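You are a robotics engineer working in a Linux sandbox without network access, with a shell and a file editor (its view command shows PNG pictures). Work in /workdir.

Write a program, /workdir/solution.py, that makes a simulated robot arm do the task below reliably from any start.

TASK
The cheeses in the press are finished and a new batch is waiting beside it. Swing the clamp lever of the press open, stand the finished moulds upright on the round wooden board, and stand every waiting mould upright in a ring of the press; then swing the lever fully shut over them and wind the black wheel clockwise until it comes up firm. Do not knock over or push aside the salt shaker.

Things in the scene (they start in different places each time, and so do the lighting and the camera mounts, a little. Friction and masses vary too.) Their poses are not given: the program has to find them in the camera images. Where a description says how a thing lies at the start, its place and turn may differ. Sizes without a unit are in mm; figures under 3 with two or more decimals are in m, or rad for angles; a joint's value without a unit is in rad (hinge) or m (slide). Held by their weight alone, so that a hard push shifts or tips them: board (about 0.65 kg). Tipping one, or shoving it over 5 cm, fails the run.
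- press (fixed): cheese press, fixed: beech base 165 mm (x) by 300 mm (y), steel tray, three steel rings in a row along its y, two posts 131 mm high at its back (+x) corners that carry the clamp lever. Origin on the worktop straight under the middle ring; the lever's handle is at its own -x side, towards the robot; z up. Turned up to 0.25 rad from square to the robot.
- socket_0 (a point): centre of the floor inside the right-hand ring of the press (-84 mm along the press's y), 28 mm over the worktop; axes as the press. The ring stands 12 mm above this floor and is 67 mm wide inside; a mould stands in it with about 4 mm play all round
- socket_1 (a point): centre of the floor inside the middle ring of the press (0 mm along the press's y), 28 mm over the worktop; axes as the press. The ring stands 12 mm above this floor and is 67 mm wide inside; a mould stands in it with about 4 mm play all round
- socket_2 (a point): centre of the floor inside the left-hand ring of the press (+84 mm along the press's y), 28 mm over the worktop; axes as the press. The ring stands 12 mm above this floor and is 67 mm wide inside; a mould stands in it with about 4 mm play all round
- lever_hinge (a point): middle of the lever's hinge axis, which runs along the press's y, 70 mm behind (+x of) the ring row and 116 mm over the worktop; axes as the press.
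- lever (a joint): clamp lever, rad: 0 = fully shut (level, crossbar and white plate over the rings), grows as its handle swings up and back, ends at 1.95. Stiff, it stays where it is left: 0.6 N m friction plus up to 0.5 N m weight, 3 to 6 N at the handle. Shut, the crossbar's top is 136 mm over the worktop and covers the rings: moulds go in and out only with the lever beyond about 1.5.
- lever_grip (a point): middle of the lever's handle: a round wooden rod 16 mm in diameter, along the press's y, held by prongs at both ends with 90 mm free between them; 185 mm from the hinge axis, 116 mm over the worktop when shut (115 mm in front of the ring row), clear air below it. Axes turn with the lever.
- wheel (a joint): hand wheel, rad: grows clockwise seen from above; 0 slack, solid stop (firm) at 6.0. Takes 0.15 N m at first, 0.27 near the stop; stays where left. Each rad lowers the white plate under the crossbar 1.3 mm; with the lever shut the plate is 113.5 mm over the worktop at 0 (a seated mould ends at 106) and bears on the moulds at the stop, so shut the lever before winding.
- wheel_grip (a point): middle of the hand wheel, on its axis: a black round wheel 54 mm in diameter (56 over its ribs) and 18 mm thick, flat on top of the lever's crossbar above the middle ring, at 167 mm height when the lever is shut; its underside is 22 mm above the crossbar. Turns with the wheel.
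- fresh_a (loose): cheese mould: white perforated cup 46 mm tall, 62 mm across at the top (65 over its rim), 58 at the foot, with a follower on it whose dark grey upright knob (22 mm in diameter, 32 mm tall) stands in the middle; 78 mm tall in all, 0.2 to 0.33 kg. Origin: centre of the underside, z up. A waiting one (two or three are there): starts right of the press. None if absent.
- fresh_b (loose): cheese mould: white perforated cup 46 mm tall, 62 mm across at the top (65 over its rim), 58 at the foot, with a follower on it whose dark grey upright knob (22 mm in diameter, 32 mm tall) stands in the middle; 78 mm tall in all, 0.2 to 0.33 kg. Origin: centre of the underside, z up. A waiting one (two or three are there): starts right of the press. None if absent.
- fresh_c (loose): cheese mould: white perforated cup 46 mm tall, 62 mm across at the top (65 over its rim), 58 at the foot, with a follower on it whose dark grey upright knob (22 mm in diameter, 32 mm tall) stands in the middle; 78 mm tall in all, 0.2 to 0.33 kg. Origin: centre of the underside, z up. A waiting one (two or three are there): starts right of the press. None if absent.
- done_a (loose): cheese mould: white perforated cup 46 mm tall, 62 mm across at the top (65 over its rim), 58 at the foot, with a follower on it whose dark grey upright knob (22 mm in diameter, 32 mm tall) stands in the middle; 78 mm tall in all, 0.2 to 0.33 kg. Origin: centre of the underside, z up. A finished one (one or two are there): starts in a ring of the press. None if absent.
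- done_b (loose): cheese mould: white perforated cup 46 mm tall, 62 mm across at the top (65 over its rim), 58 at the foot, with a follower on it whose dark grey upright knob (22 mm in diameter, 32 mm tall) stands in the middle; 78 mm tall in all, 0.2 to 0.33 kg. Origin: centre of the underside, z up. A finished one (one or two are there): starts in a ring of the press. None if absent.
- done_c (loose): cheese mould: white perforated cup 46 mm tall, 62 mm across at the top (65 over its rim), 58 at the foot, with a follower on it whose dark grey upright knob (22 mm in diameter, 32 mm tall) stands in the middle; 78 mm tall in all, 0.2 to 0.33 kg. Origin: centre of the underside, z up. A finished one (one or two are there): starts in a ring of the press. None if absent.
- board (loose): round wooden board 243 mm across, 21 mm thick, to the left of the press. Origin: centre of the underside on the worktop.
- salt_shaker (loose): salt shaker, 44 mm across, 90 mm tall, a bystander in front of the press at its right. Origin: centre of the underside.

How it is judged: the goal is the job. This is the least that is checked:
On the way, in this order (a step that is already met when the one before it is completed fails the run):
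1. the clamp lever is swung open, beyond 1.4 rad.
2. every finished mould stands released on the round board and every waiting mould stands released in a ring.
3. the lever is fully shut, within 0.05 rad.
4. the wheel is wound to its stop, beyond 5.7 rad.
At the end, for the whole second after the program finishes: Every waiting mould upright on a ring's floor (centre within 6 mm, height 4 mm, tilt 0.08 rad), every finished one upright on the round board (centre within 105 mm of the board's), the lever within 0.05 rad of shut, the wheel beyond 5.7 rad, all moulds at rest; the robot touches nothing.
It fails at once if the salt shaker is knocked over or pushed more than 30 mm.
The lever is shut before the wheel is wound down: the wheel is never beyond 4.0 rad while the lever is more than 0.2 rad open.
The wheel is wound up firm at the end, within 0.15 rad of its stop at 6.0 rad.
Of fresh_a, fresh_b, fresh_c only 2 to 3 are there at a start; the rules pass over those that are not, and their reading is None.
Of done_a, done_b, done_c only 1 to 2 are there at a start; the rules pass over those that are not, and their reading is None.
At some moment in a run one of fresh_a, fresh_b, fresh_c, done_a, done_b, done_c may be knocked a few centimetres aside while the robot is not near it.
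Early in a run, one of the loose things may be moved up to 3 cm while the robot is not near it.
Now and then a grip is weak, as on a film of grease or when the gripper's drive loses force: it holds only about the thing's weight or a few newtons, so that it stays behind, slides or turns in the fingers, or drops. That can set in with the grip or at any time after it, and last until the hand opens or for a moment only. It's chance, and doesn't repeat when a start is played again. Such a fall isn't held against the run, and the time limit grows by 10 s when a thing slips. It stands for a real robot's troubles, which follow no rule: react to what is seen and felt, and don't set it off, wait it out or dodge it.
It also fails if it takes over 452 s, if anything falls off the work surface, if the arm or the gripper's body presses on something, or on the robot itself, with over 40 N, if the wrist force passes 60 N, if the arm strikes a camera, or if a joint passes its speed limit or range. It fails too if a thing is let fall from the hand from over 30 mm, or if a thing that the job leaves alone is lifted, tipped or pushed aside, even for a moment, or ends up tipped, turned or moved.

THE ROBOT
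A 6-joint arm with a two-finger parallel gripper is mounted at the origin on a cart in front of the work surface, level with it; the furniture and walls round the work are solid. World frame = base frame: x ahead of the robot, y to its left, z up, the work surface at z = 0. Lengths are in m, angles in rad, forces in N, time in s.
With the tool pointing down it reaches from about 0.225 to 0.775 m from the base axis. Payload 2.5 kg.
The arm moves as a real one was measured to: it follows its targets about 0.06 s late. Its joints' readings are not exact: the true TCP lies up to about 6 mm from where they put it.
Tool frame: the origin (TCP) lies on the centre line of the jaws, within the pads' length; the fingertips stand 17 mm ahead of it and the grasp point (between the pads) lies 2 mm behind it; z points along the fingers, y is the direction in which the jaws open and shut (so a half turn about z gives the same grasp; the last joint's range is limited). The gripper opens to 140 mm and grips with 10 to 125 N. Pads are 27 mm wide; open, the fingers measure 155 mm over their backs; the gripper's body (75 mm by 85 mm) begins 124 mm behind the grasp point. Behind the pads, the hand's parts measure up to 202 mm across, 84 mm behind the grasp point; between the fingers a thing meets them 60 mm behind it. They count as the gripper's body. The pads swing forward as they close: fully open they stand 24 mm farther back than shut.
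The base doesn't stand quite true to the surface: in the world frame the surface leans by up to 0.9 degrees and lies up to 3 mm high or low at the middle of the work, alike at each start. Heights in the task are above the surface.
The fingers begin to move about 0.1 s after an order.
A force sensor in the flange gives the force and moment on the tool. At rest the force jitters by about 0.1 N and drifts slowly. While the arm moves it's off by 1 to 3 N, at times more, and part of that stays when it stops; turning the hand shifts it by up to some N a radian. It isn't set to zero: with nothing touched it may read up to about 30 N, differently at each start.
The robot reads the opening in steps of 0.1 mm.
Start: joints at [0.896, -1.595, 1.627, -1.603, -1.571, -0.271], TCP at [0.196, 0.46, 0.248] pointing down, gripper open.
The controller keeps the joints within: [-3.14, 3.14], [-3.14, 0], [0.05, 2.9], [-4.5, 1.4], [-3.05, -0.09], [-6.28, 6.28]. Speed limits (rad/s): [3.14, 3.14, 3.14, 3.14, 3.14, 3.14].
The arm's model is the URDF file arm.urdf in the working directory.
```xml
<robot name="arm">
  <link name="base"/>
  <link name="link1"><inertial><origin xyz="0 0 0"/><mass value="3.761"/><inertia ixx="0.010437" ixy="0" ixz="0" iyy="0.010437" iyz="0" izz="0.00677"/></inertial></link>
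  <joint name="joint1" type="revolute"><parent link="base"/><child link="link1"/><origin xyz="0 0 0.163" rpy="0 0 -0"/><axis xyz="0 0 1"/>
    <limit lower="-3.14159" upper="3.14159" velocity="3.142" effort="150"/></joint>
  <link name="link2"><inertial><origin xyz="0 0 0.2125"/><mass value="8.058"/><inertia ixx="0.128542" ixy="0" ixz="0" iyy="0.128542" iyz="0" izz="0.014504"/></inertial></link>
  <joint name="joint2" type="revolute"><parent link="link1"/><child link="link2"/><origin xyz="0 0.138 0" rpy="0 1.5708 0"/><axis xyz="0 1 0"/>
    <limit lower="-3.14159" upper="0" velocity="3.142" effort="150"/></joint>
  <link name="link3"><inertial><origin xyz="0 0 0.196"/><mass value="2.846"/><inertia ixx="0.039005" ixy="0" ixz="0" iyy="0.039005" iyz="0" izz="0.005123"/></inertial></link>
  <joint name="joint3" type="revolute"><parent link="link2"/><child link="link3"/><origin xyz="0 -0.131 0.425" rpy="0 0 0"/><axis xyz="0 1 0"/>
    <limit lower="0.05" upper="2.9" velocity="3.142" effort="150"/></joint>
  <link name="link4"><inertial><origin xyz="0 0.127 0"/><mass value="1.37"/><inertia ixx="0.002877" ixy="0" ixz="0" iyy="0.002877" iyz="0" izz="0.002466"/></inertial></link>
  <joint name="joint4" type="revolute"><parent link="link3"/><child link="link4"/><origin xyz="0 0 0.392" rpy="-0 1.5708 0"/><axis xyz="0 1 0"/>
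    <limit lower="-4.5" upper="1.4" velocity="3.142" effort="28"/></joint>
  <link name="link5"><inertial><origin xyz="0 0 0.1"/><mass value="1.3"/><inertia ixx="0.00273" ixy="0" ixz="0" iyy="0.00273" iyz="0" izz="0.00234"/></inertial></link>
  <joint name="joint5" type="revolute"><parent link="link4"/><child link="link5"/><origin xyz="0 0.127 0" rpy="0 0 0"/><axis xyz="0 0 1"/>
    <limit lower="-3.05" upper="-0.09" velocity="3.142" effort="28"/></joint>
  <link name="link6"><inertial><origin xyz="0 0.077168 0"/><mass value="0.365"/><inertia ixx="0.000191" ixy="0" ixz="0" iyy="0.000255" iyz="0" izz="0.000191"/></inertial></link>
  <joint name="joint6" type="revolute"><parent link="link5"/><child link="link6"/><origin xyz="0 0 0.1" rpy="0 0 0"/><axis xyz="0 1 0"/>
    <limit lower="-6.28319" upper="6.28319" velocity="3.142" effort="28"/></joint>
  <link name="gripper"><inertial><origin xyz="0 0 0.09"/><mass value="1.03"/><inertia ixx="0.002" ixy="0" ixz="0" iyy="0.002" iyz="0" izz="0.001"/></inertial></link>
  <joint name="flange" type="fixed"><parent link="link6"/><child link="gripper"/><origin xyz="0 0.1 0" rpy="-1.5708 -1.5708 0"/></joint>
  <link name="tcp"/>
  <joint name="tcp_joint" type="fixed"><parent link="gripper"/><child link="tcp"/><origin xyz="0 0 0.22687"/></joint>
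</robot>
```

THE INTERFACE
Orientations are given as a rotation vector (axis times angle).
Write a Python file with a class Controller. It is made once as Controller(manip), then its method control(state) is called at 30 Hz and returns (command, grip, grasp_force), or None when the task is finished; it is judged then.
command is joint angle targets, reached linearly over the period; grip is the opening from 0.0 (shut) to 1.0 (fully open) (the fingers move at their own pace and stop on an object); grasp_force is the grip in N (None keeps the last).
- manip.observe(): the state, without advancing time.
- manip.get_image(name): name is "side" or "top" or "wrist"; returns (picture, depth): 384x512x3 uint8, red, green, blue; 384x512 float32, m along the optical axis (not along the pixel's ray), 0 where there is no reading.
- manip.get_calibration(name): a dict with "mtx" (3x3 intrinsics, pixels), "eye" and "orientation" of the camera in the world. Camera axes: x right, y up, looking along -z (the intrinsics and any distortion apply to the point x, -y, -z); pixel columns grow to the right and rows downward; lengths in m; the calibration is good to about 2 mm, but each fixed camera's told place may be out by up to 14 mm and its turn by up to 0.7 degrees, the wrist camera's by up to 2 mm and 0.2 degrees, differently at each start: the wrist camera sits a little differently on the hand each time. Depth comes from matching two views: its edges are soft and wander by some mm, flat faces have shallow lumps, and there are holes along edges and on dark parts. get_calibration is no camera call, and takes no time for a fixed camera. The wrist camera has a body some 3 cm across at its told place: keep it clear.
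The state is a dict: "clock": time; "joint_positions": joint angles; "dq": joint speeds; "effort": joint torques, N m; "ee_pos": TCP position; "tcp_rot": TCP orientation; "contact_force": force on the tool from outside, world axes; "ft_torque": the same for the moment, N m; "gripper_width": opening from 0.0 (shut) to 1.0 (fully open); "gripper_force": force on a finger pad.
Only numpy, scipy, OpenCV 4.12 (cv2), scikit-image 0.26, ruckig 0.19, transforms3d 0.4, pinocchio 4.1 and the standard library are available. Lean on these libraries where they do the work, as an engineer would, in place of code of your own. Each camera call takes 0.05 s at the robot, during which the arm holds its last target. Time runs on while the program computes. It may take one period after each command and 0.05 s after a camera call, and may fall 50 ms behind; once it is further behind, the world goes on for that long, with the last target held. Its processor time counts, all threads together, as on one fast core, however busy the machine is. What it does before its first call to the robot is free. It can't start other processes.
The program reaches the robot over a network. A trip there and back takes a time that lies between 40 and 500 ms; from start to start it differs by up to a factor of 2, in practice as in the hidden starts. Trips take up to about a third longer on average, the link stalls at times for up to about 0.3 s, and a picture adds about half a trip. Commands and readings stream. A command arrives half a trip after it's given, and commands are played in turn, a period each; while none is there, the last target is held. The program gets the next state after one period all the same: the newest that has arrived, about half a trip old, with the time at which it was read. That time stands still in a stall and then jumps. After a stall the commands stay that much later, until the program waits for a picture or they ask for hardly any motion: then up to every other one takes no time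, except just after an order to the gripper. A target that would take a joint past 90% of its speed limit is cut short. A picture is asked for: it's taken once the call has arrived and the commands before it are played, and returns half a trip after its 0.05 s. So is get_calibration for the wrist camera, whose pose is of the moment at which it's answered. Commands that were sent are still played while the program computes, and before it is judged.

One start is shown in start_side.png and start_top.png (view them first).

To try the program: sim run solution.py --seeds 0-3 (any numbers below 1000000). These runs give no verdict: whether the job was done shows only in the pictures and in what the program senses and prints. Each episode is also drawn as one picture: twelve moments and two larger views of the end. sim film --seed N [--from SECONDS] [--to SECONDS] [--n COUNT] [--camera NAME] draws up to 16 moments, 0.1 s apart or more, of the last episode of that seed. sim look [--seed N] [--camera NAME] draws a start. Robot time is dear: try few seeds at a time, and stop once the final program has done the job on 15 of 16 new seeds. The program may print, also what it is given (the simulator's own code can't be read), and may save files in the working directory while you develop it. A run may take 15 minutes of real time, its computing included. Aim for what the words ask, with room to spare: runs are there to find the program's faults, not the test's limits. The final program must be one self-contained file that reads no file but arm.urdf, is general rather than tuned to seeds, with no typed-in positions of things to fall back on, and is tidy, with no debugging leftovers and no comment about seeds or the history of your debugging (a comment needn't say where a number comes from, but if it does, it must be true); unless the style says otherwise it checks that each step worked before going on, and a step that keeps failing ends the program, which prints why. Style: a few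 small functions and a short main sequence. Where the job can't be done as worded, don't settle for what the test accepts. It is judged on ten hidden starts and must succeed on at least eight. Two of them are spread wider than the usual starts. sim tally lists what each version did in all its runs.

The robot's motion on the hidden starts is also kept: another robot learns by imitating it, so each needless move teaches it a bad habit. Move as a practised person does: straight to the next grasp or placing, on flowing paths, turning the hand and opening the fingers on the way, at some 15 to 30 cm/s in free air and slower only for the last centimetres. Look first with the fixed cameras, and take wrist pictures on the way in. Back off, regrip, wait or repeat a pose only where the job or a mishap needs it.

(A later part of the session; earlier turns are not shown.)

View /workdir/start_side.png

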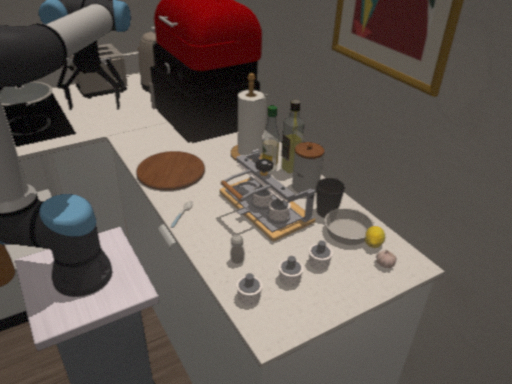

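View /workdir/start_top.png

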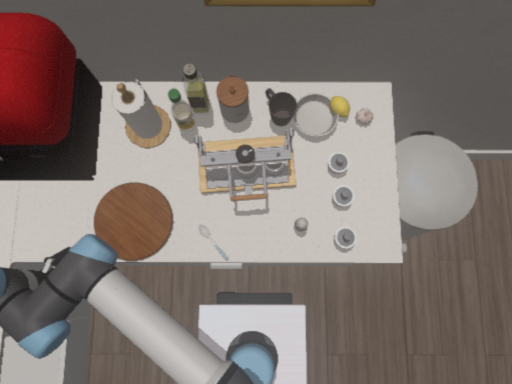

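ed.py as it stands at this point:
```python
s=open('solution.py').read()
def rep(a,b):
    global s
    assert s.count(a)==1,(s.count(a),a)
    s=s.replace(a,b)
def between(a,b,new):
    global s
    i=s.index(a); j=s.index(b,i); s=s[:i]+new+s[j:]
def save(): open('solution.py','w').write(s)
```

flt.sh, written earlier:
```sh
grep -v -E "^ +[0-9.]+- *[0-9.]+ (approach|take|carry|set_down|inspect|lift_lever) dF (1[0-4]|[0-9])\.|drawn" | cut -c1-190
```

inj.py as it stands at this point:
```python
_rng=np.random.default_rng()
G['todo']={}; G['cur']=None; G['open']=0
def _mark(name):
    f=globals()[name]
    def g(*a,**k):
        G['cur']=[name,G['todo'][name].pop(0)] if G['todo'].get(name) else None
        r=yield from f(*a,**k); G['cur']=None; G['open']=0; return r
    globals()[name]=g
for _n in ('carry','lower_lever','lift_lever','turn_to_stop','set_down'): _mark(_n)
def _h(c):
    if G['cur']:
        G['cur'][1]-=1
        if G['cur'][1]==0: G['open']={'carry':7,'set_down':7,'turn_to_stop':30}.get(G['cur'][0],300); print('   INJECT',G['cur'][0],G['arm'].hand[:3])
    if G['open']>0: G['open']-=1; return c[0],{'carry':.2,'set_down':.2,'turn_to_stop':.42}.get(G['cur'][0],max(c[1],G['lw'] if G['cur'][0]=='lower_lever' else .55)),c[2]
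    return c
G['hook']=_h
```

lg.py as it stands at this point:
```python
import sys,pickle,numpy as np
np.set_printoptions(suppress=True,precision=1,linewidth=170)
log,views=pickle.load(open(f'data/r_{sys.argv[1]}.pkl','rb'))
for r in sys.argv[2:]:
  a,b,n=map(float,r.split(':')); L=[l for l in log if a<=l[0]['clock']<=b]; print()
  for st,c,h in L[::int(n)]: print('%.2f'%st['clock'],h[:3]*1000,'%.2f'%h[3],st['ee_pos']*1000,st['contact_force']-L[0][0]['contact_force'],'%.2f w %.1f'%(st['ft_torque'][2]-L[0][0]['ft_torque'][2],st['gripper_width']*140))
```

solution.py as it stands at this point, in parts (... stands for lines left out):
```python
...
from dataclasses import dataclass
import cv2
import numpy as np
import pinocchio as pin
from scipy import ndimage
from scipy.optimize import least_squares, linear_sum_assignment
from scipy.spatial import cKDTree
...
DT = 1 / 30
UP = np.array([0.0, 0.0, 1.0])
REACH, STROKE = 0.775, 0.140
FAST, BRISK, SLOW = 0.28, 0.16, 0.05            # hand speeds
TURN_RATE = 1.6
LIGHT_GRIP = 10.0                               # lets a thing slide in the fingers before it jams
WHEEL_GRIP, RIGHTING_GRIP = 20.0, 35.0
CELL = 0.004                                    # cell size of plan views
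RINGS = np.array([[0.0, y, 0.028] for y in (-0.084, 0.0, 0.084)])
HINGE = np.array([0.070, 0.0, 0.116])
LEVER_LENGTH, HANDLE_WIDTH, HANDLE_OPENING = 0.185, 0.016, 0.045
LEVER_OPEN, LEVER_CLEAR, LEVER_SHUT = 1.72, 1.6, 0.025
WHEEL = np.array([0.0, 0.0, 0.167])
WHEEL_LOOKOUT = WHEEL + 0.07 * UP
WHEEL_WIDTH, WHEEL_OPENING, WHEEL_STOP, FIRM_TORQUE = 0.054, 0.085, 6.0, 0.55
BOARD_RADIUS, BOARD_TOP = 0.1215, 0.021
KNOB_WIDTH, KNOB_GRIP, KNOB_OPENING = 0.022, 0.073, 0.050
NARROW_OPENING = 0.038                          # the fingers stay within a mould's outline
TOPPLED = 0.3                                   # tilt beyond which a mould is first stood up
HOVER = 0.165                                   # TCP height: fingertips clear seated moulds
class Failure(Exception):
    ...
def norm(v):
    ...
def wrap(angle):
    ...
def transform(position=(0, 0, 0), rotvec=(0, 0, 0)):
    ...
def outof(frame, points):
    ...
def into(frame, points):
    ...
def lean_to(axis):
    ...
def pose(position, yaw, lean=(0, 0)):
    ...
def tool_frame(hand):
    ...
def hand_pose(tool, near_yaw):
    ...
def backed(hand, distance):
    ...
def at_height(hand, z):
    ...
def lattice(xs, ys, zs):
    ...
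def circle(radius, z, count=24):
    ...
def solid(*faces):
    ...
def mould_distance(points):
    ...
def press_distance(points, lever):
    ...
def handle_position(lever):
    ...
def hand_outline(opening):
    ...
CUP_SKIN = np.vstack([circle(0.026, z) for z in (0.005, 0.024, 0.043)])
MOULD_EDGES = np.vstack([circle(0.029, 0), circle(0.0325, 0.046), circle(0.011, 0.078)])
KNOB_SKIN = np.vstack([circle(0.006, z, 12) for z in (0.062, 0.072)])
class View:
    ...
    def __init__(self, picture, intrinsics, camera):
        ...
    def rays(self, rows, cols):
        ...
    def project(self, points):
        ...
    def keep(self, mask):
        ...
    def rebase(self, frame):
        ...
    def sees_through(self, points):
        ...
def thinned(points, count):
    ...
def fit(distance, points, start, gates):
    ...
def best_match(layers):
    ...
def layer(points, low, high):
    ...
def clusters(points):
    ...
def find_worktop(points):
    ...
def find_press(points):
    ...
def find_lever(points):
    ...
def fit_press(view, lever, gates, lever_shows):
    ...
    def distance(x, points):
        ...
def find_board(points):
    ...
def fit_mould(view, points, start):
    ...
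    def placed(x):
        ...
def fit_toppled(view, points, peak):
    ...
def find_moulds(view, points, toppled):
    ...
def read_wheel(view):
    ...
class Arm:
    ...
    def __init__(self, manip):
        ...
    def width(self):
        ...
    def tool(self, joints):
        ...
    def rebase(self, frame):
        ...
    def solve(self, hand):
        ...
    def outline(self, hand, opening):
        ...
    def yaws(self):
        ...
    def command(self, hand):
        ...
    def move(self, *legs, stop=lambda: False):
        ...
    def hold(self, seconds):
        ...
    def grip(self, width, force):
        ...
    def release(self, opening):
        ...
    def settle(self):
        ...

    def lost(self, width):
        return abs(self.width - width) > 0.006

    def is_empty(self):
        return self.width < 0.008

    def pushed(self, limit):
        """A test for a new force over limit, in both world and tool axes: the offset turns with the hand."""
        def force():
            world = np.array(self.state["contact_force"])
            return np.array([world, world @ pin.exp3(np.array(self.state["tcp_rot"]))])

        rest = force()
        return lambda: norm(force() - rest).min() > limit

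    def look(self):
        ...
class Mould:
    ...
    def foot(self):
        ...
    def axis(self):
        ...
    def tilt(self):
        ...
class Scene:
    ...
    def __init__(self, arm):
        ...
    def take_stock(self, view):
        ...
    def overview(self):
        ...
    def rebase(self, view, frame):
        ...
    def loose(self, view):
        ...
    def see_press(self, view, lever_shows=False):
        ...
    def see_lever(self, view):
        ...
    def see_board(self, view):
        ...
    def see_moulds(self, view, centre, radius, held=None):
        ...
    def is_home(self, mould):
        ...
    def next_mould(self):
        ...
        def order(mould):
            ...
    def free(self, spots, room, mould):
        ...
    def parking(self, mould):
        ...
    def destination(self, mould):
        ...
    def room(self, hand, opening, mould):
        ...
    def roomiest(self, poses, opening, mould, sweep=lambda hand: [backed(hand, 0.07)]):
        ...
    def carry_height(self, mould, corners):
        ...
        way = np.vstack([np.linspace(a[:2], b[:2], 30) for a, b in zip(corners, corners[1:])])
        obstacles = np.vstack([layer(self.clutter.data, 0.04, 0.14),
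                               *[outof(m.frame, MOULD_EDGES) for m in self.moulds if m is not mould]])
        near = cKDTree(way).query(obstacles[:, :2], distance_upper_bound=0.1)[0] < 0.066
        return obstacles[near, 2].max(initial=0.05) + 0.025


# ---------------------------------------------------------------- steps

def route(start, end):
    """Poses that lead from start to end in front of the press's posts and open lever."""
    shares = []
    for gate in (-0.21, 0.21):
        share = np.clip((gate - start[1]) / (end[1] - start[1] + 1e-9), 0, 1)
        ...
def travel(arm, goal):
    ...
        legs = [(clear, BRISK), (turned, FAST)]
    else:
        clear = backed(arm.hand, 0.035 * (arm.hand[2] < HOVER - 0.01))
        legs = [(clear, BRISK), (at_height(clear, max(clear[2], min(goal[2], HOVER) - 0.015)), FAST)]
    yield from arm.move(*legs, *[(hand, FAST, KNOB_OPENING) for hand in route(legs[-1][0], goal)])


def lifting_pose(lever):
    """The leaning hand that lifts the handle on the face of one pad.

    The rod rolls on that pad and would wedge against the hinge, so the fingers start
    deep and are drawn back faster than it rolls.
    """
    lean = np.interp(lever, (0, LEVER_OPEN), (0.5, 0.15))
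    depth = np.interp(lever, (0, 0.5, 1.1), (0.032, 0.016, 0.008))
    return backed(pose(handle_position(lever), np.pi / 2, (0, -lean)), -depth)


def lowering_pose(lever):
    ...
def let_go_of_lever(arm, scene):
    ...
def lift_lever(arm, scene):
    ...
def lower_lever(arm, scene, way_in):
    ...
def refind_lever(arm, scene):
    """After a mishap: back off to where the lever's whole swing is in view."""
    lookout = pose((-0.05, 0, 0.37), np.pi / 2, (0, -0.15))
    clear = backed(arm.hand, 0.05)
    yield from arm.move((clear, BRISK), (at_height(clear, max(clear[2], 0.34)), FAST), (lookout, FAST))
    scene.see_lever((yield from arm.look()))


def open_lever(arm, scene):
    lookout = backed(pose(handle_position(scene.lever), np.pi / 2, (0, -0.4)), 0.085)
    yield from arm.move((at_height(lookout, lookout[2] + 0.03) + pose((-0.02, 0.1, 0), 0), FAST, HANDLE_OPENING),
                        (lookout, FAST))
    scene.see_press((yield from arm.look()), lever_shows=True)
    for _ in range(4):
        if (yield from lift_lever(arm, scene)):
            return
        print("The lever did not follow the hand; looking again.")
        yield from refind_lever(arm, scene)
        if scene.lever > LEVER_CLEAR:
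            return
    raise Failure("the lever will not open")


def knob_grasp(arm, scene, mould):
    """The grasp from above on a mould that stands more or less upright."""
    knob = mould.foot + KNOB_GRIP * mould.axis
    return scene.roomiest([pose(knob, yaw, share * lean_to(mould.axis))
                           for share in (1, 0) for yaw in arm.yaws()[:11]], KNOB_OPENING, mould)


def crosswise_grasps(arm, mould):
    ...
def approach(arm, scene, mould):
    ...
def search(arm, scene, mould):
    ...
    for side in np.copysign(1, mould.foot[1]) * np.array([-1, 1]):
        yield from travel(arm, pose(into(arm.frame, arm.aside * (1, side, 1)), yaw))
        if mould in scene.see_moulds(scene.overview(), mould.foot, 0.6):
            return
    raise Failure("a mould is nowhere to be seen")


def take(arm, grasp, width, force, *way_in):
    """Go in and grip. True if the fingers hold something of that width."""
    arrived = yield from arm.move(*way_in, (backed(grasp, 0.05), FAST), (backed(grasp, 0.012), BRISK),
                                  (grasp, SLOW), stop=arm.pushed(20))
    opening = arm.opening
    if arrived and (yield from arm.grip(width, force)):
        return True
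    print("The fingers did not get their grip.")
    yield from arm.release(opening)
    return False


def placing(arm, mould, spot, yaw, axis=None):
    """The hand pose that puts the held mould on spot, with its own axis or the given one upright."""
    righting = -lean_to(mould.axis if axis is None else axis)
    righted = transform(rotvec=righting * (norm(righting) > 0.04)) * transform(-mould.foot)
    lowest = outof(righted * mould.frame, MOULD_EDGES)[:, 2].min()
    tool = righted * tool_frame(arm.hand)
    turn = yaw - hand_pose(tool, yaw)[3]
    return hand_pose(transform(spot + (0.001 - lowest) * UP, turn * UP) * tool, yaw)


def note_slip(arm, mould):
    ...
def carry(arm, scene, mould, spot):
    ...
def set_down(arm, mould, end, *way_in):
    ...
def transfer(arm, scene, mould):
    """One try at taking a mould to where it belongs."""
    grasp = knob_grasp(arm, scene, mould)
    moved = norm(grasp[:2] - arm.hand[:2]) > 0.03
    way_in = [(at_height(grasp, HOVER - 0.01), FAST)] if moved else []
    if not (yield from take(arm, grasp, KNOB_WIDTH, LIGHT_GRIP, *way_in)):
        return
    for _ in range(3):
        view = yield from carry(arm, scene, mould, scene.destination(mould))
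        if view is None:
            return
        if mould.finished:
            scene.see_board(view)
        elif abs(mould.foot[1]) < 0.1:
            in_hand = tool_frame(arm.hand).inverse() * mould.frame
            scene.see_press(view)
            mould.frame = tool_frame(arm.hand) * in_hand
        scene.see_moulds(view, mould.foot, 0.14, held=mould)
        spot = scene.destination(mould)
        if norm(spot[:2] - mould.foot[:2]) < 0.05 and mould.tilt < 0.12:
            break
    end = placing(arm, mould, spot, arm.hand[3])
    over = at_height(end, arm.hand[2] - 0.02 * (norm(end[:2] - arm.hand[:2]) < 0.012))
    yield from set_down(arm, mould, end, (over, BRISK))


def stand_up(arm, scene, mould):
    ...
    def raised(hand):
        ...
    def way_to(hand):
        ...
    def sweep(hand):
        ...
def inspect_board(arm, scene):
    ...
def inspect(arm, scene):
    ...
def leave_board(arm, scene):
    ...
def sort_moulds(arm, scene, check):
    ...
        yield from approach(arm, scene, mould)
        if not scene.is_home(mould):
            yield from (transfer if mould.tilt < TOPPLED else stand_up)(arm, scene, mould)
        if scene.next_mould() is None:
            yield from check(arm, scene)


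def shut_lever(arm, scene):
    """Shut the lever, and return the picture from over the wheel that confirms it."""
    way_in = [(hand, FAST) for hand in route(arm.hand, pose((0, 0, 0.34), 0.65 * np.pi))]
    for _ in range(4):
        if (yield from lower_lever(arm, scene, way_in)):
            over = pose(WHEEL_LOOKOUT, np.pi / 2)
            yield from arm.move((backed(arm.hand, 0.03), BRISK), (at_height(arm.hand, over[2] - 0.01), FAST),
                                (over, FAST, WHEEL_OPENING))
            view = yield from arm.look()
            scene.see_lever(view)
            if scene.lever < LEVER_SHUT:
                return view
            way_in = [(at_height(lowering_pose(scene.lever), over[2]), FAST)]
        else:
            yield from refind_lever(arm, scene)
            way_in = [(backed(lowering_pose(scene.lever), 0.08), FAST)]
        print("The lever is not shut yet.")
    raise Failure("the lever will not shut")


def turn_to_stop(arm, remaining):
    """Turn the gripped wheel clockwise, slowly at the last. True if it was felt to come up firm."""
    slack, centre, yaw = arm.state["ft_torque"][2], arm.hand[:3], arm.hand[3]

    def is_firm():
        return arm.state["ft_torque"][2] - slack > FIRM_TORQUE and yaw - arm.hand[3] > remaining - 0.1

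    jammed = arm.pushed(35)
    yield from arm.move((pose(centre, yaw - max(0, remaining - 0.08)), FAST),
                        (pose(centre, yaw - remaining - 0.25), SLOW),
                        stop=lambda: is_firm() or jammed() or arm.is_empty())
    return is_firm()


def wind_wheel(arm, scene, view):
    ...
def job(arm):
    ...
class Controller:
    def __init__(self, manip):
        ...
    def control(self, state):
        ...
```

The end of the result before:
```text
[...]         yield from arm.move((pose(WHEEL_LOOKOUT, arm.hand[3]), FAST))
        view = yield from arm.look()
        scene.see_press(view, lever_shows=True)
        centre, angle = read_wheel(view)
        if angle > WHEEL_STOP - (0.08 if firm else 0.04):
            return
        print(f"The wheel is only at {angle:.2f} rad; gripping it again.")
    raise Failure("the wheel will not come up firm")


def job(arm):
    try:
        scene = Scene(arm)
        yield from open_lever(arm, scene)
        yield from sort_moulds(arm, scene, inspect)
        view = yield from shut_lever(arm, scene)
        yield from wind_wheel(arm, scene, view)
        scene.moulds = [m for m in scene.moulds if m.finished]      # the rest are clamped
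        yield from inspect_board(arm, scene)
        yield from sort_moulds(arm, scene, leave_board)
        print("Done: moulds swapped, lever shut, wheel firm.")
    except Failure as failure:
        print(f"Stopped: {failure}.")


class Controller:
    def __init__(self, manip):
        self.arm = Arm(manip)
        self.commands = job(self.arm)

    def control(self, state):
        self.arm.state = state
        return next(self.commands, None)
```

```bash
cd /workdir; python - <<'E'
from ed import *
rep('''        return self.width < 0.008
''','''        """Whether the fingers have closed as far as ordered, with nothing pressing on them."""
        return self.width < 0.008 or (self.width < self.opening + 0.0002 and self.state["gripper_force"] < 0.1)
''')
rep('''    end = placing(arm, mould, spot, arm.hand[3])
    over =''','''    below = np.r_[mould.foot[:2], spot[2]]
    if mould.finished and norm(below - spot) < 0.016 and scene.free([below], 0.075, mould):
        spot = below
    arm.opening = arm.width - 0.0005        # should it fall now, the fingers must not shut over its knob
    end = placing(arm, mould, spot, arm.hand[3])
    over =''')
save()
E
(cat solution.py devtail.py inj.py; echo "G['todo']={'set_down':[-1,2,-1,5,1]}") | sed "s/'set_down':7/'set_down':4/; s/'set_down':.2/'set_down':.165/" > dev.py; sim run dev.py --seeds 18-20 > o.txt;  grep -E "seed.*:|peaks|set_down|slipped|Done|Stopp|id " o.txt | grep -v drawn| cut -c1-130
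```

```text
seed 18: stopped at 49.58 s: the force at the wrist passed 60 N (49.58 s, 0.79 s of it while the program computed)
  peaks (forces smoothed over 0.04 s; joint_speed as a share of its limit): {'wrist_N': 61.66, 'joint_speed': 0.5}
    A mould slipped from the fingers.
     17.3- 18.7 set_down dF 3.0 w 21.0 lever 1.733 None [-0.1358  0.2964  0.0213] tilt 0.01 inhand [-0.0005  0.0003  0.0738]
       INJECT set_down [-0.2189  0.3     0.1972]
    A mould slipped from the fingers.
     25.8- 26.8 set_down dF 5.2 w 20.6 lever 1.733 None [-0.2189  0.3     0.    ] tilt 0.00 inhand [-0.      0.      0.1239]
     36.2- 37.4 set_down dF 3.1 w 21.0 lever 1.733 None [-0.      0.      0.0295] tilt 0.02 inhand [ 0.0004 -0.0001  0.0739]
    A mould slipped from the fingers.
       INJECT set_down [-0.0002 -0.0842  0.171 ]
    A mould slipped from the fingers.
seed 19: stopped at 24.12 s: the force at the wrist passed 60 N (24.12 s, 0.6 s of it while the program computed)
  peaks (forces smoothed over 0.04 s; joint_speed as a share of its limit): {'wrist_N': 62.62, 'joint_speed': 0.54}
     14.4- 15.6 set_down dF 34.4 w 21.0 lever 1.733 None [-0.1982  0.2674  0.022 ] tilt 0.00 inhand [-0.0005 -0.0006  0.073 ]
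       INJECT set_down [-0.001   0.0008  0.1473]
seed 20: stopped at 22.68 s: the force at the wrist passed 60 N (22.68 s, 0.52 s of it while the program computed)
  peaks (forces smoothed over 0.04 s; joint_speed as a share of its limit): {'wrist_N': 60.45, 'joint_speed': 0.46}
     13.3- 14.6 set_down dF 2.6 w 21.0 lever 1.733 None [-0.101   0.3199  0.0219] tilt 0.01 inhand [ 0.0002 -0.0001  0.0735]
       INJECT set_down [0.001  0.0002 0.1484]
```

```bash
cd /workdir; python - <<'E'
from ed import *
between('        """Whether the fingers have closed as far',"\n    def pushed","        return self.width < 0.010\n")
rep("    arm.opening = arm.width - 0.0005        # should it fall now, the fingers must not shut over its knob\n","")
rep('''def take(arm, grasp, width, force, *way_in):''','''def take(arm, grasp, width, force, *way_in):''')
rep("# ---------------------------------------------------------------- steps","# ---------------------------------------------------------------- moves")
import ed
i=ed.s.index("def take(");j=ed.s.index("def placing");t=ed.s[i:j];ed.s=ed.s[:i]+ed.s[j:]
rep("def lifting_pose",t+"# ---------------------------------------------------------------- the lever\n\ndef lifting_pose")
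i=ed.s.index("def shut_lever");j=ed.s.index("def turn_to_stop");t=ed.s[i:j];ed.s=ed.s[:i]+ed.s[j:]
rep("def knob_grasp",t+"# ---------------------------------------------------------------- the moulds\n\ndef knob_grasp")
rep("def turn_to_stop","# ---------------------------------------------------------------- the wheel\n\ndef turn_to_stop")
rep("def job","# ---------------------------------------------------------------- the job\n\ndef job")
rep('''def open_lever(arm, scene):
''','''def open_lever(arm, scene):
    """Measure the press on the way in to the handle, and swing the lever open."""
''')
rep('''    yield from arm.move((at_height(lookout, lookout[2] + 0.03) + pose((-0.02, 0.1, 0), 0), FAST, HANDLE_OPENING),
                        (lookout, FAST))''','''    yield from arm.move((lookout, FAST, HANDLE_OPENING))''')
save()
E
cat solution.py devtail.py > dev.py; sim run dev.py --seeds 22-23 > o.txt; sh flt.sh < o.txt | cut -c1-130; cat > sp.py <<'E'
import sys,pickle,numpy as np,cv2
log,_=pickle.load(open(f'data/r_{sys.argv[1]}.pkl','rb'))
t=np.array([l[0]['clock'] for l in log]);p=np.array([l[0]['ee_pos'] for l in log]);T=np.arange(0,t[-1],.05);p=np.array([np.interp(T,t,c) for c in p.T]).T
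v=np.linalg.norm(np.gradient(p,.05,axis=0),axis=1);im=np.full((900,1500,3),255,np.uint8)
pl=lambda x,y,c:cv2.polylines(im,[np.int32(np.c_[x,y])],False,c,1,cv2.LINE_AA)
im[[50,200,350]]=200;pl(T/T[-1]*1500,350-v*1000,(0,0,200));pl(500-p[:,1]*1000,880-p[:,2]*1200,(200,0,0));pl(1250-p[:,1]*500,880-p[:,0]*500,(0,120,0));cv2.imwrite('a.png',im)
E
python sp.py $(grep ' id ' o.txt | head -1 | awk '{print $2}')
```

View /workdir/a.png

```text
seed 22: ran (61.88 s, 1.34 s of it while the program computed)
  peaks (forces smoothed over 0.04 s; joint_speed as a share of its limit): {'wrist_N': 35.61, 'joint_speed': 0.53}
  printed:
    press [ 0.5536 -0.002   0.005 ] [-0.0045 -0.0164  0.0802] board [-0.1     0.352   0.0184] [array([ 0.012 , -0.3568, -0.0014]),
          press shift [ 5.0866  3.7931 -4.0868] [-0.0084  0.003   0.0041]
    A mould is not where it was; looking for it.
      9.5- 11.0 search dF 2.8 w 50.0 lever 1.733 None [-0.002   0.0844  0.0274] tilt 0.00 inhand [0.002  0.0004 0.2726]
          press shift [-2.7162  1.663  -0.9903] [0.0001 0.002  0.0072]
     44.9- 51.0 lower_lever dF 33.8 w 15.2 lever 0.000 True 
       wheel [0.     0.0005 0.167 ] 1.012 lever 0.002
       wheel [0.    0.    0.167] 6.021 lever 0.004
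     52.8- 59.9 wind_wheel dF 10.5 w 85.0 lever 0.004 None 
    Done: moulds swapped, lever shut, wheel firm.
    id 2227842
seed 23: ran (63.94 s, 1.03 s of it while the program computed)
  peaks (forces smoothed over 0.04 s; joint_speed as a share of its limit): {'wrist_N': 35.8, 'joint_speed': 0.53}
  printed:
    press [0.5732 0.0232 0.0001] [-0.0003 -0.0161 -0.2001] board [-0.1978  0.3     0.0169] [array([ 0.0497, -0.3721, -0.0009]), ar
          press shift [-0.8234  8.1928  3.3814] [-0.0117 -0.004   0.011 ]
      7.5-  9.9 approach dF 16.8 w 50.0 lever 1.733 None [ 0.0004 -0.0012  0.0279] tilt 0.00 inhand [-0.0002  0.0008  0.1374]
     15.7- 19.6 approach dF 15.2 w 50.0 lever 1.733 None [ 0.0435 -0.3753 -0.0017] tilt 0.00 inhand [ 0.0062 -0.0032  0.1667]
     45.2- 48.5 take dF 17.4 w 15.2 lever 1.733 True 
     45.2- 51.6 lower_lever dF 40.8 w 15.2 lever 0.000 True 
          press shift [-0.042  -3.1277  0.2226] [-0.002   0.0011 -0.0058]
       wheel [0.0005 0.0005 0.167 ] 0.209 lever 0.005
       wheel [0.0005 0.0005 0.167 ] 6.021 lever 0.007
     53.5- 61.7 wind_wheel dF 24.4 w 85.0 lever 0.007 None 
    Done: moulds swapped, lever shut, wheel firm.
    id 2080082
2 run
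```

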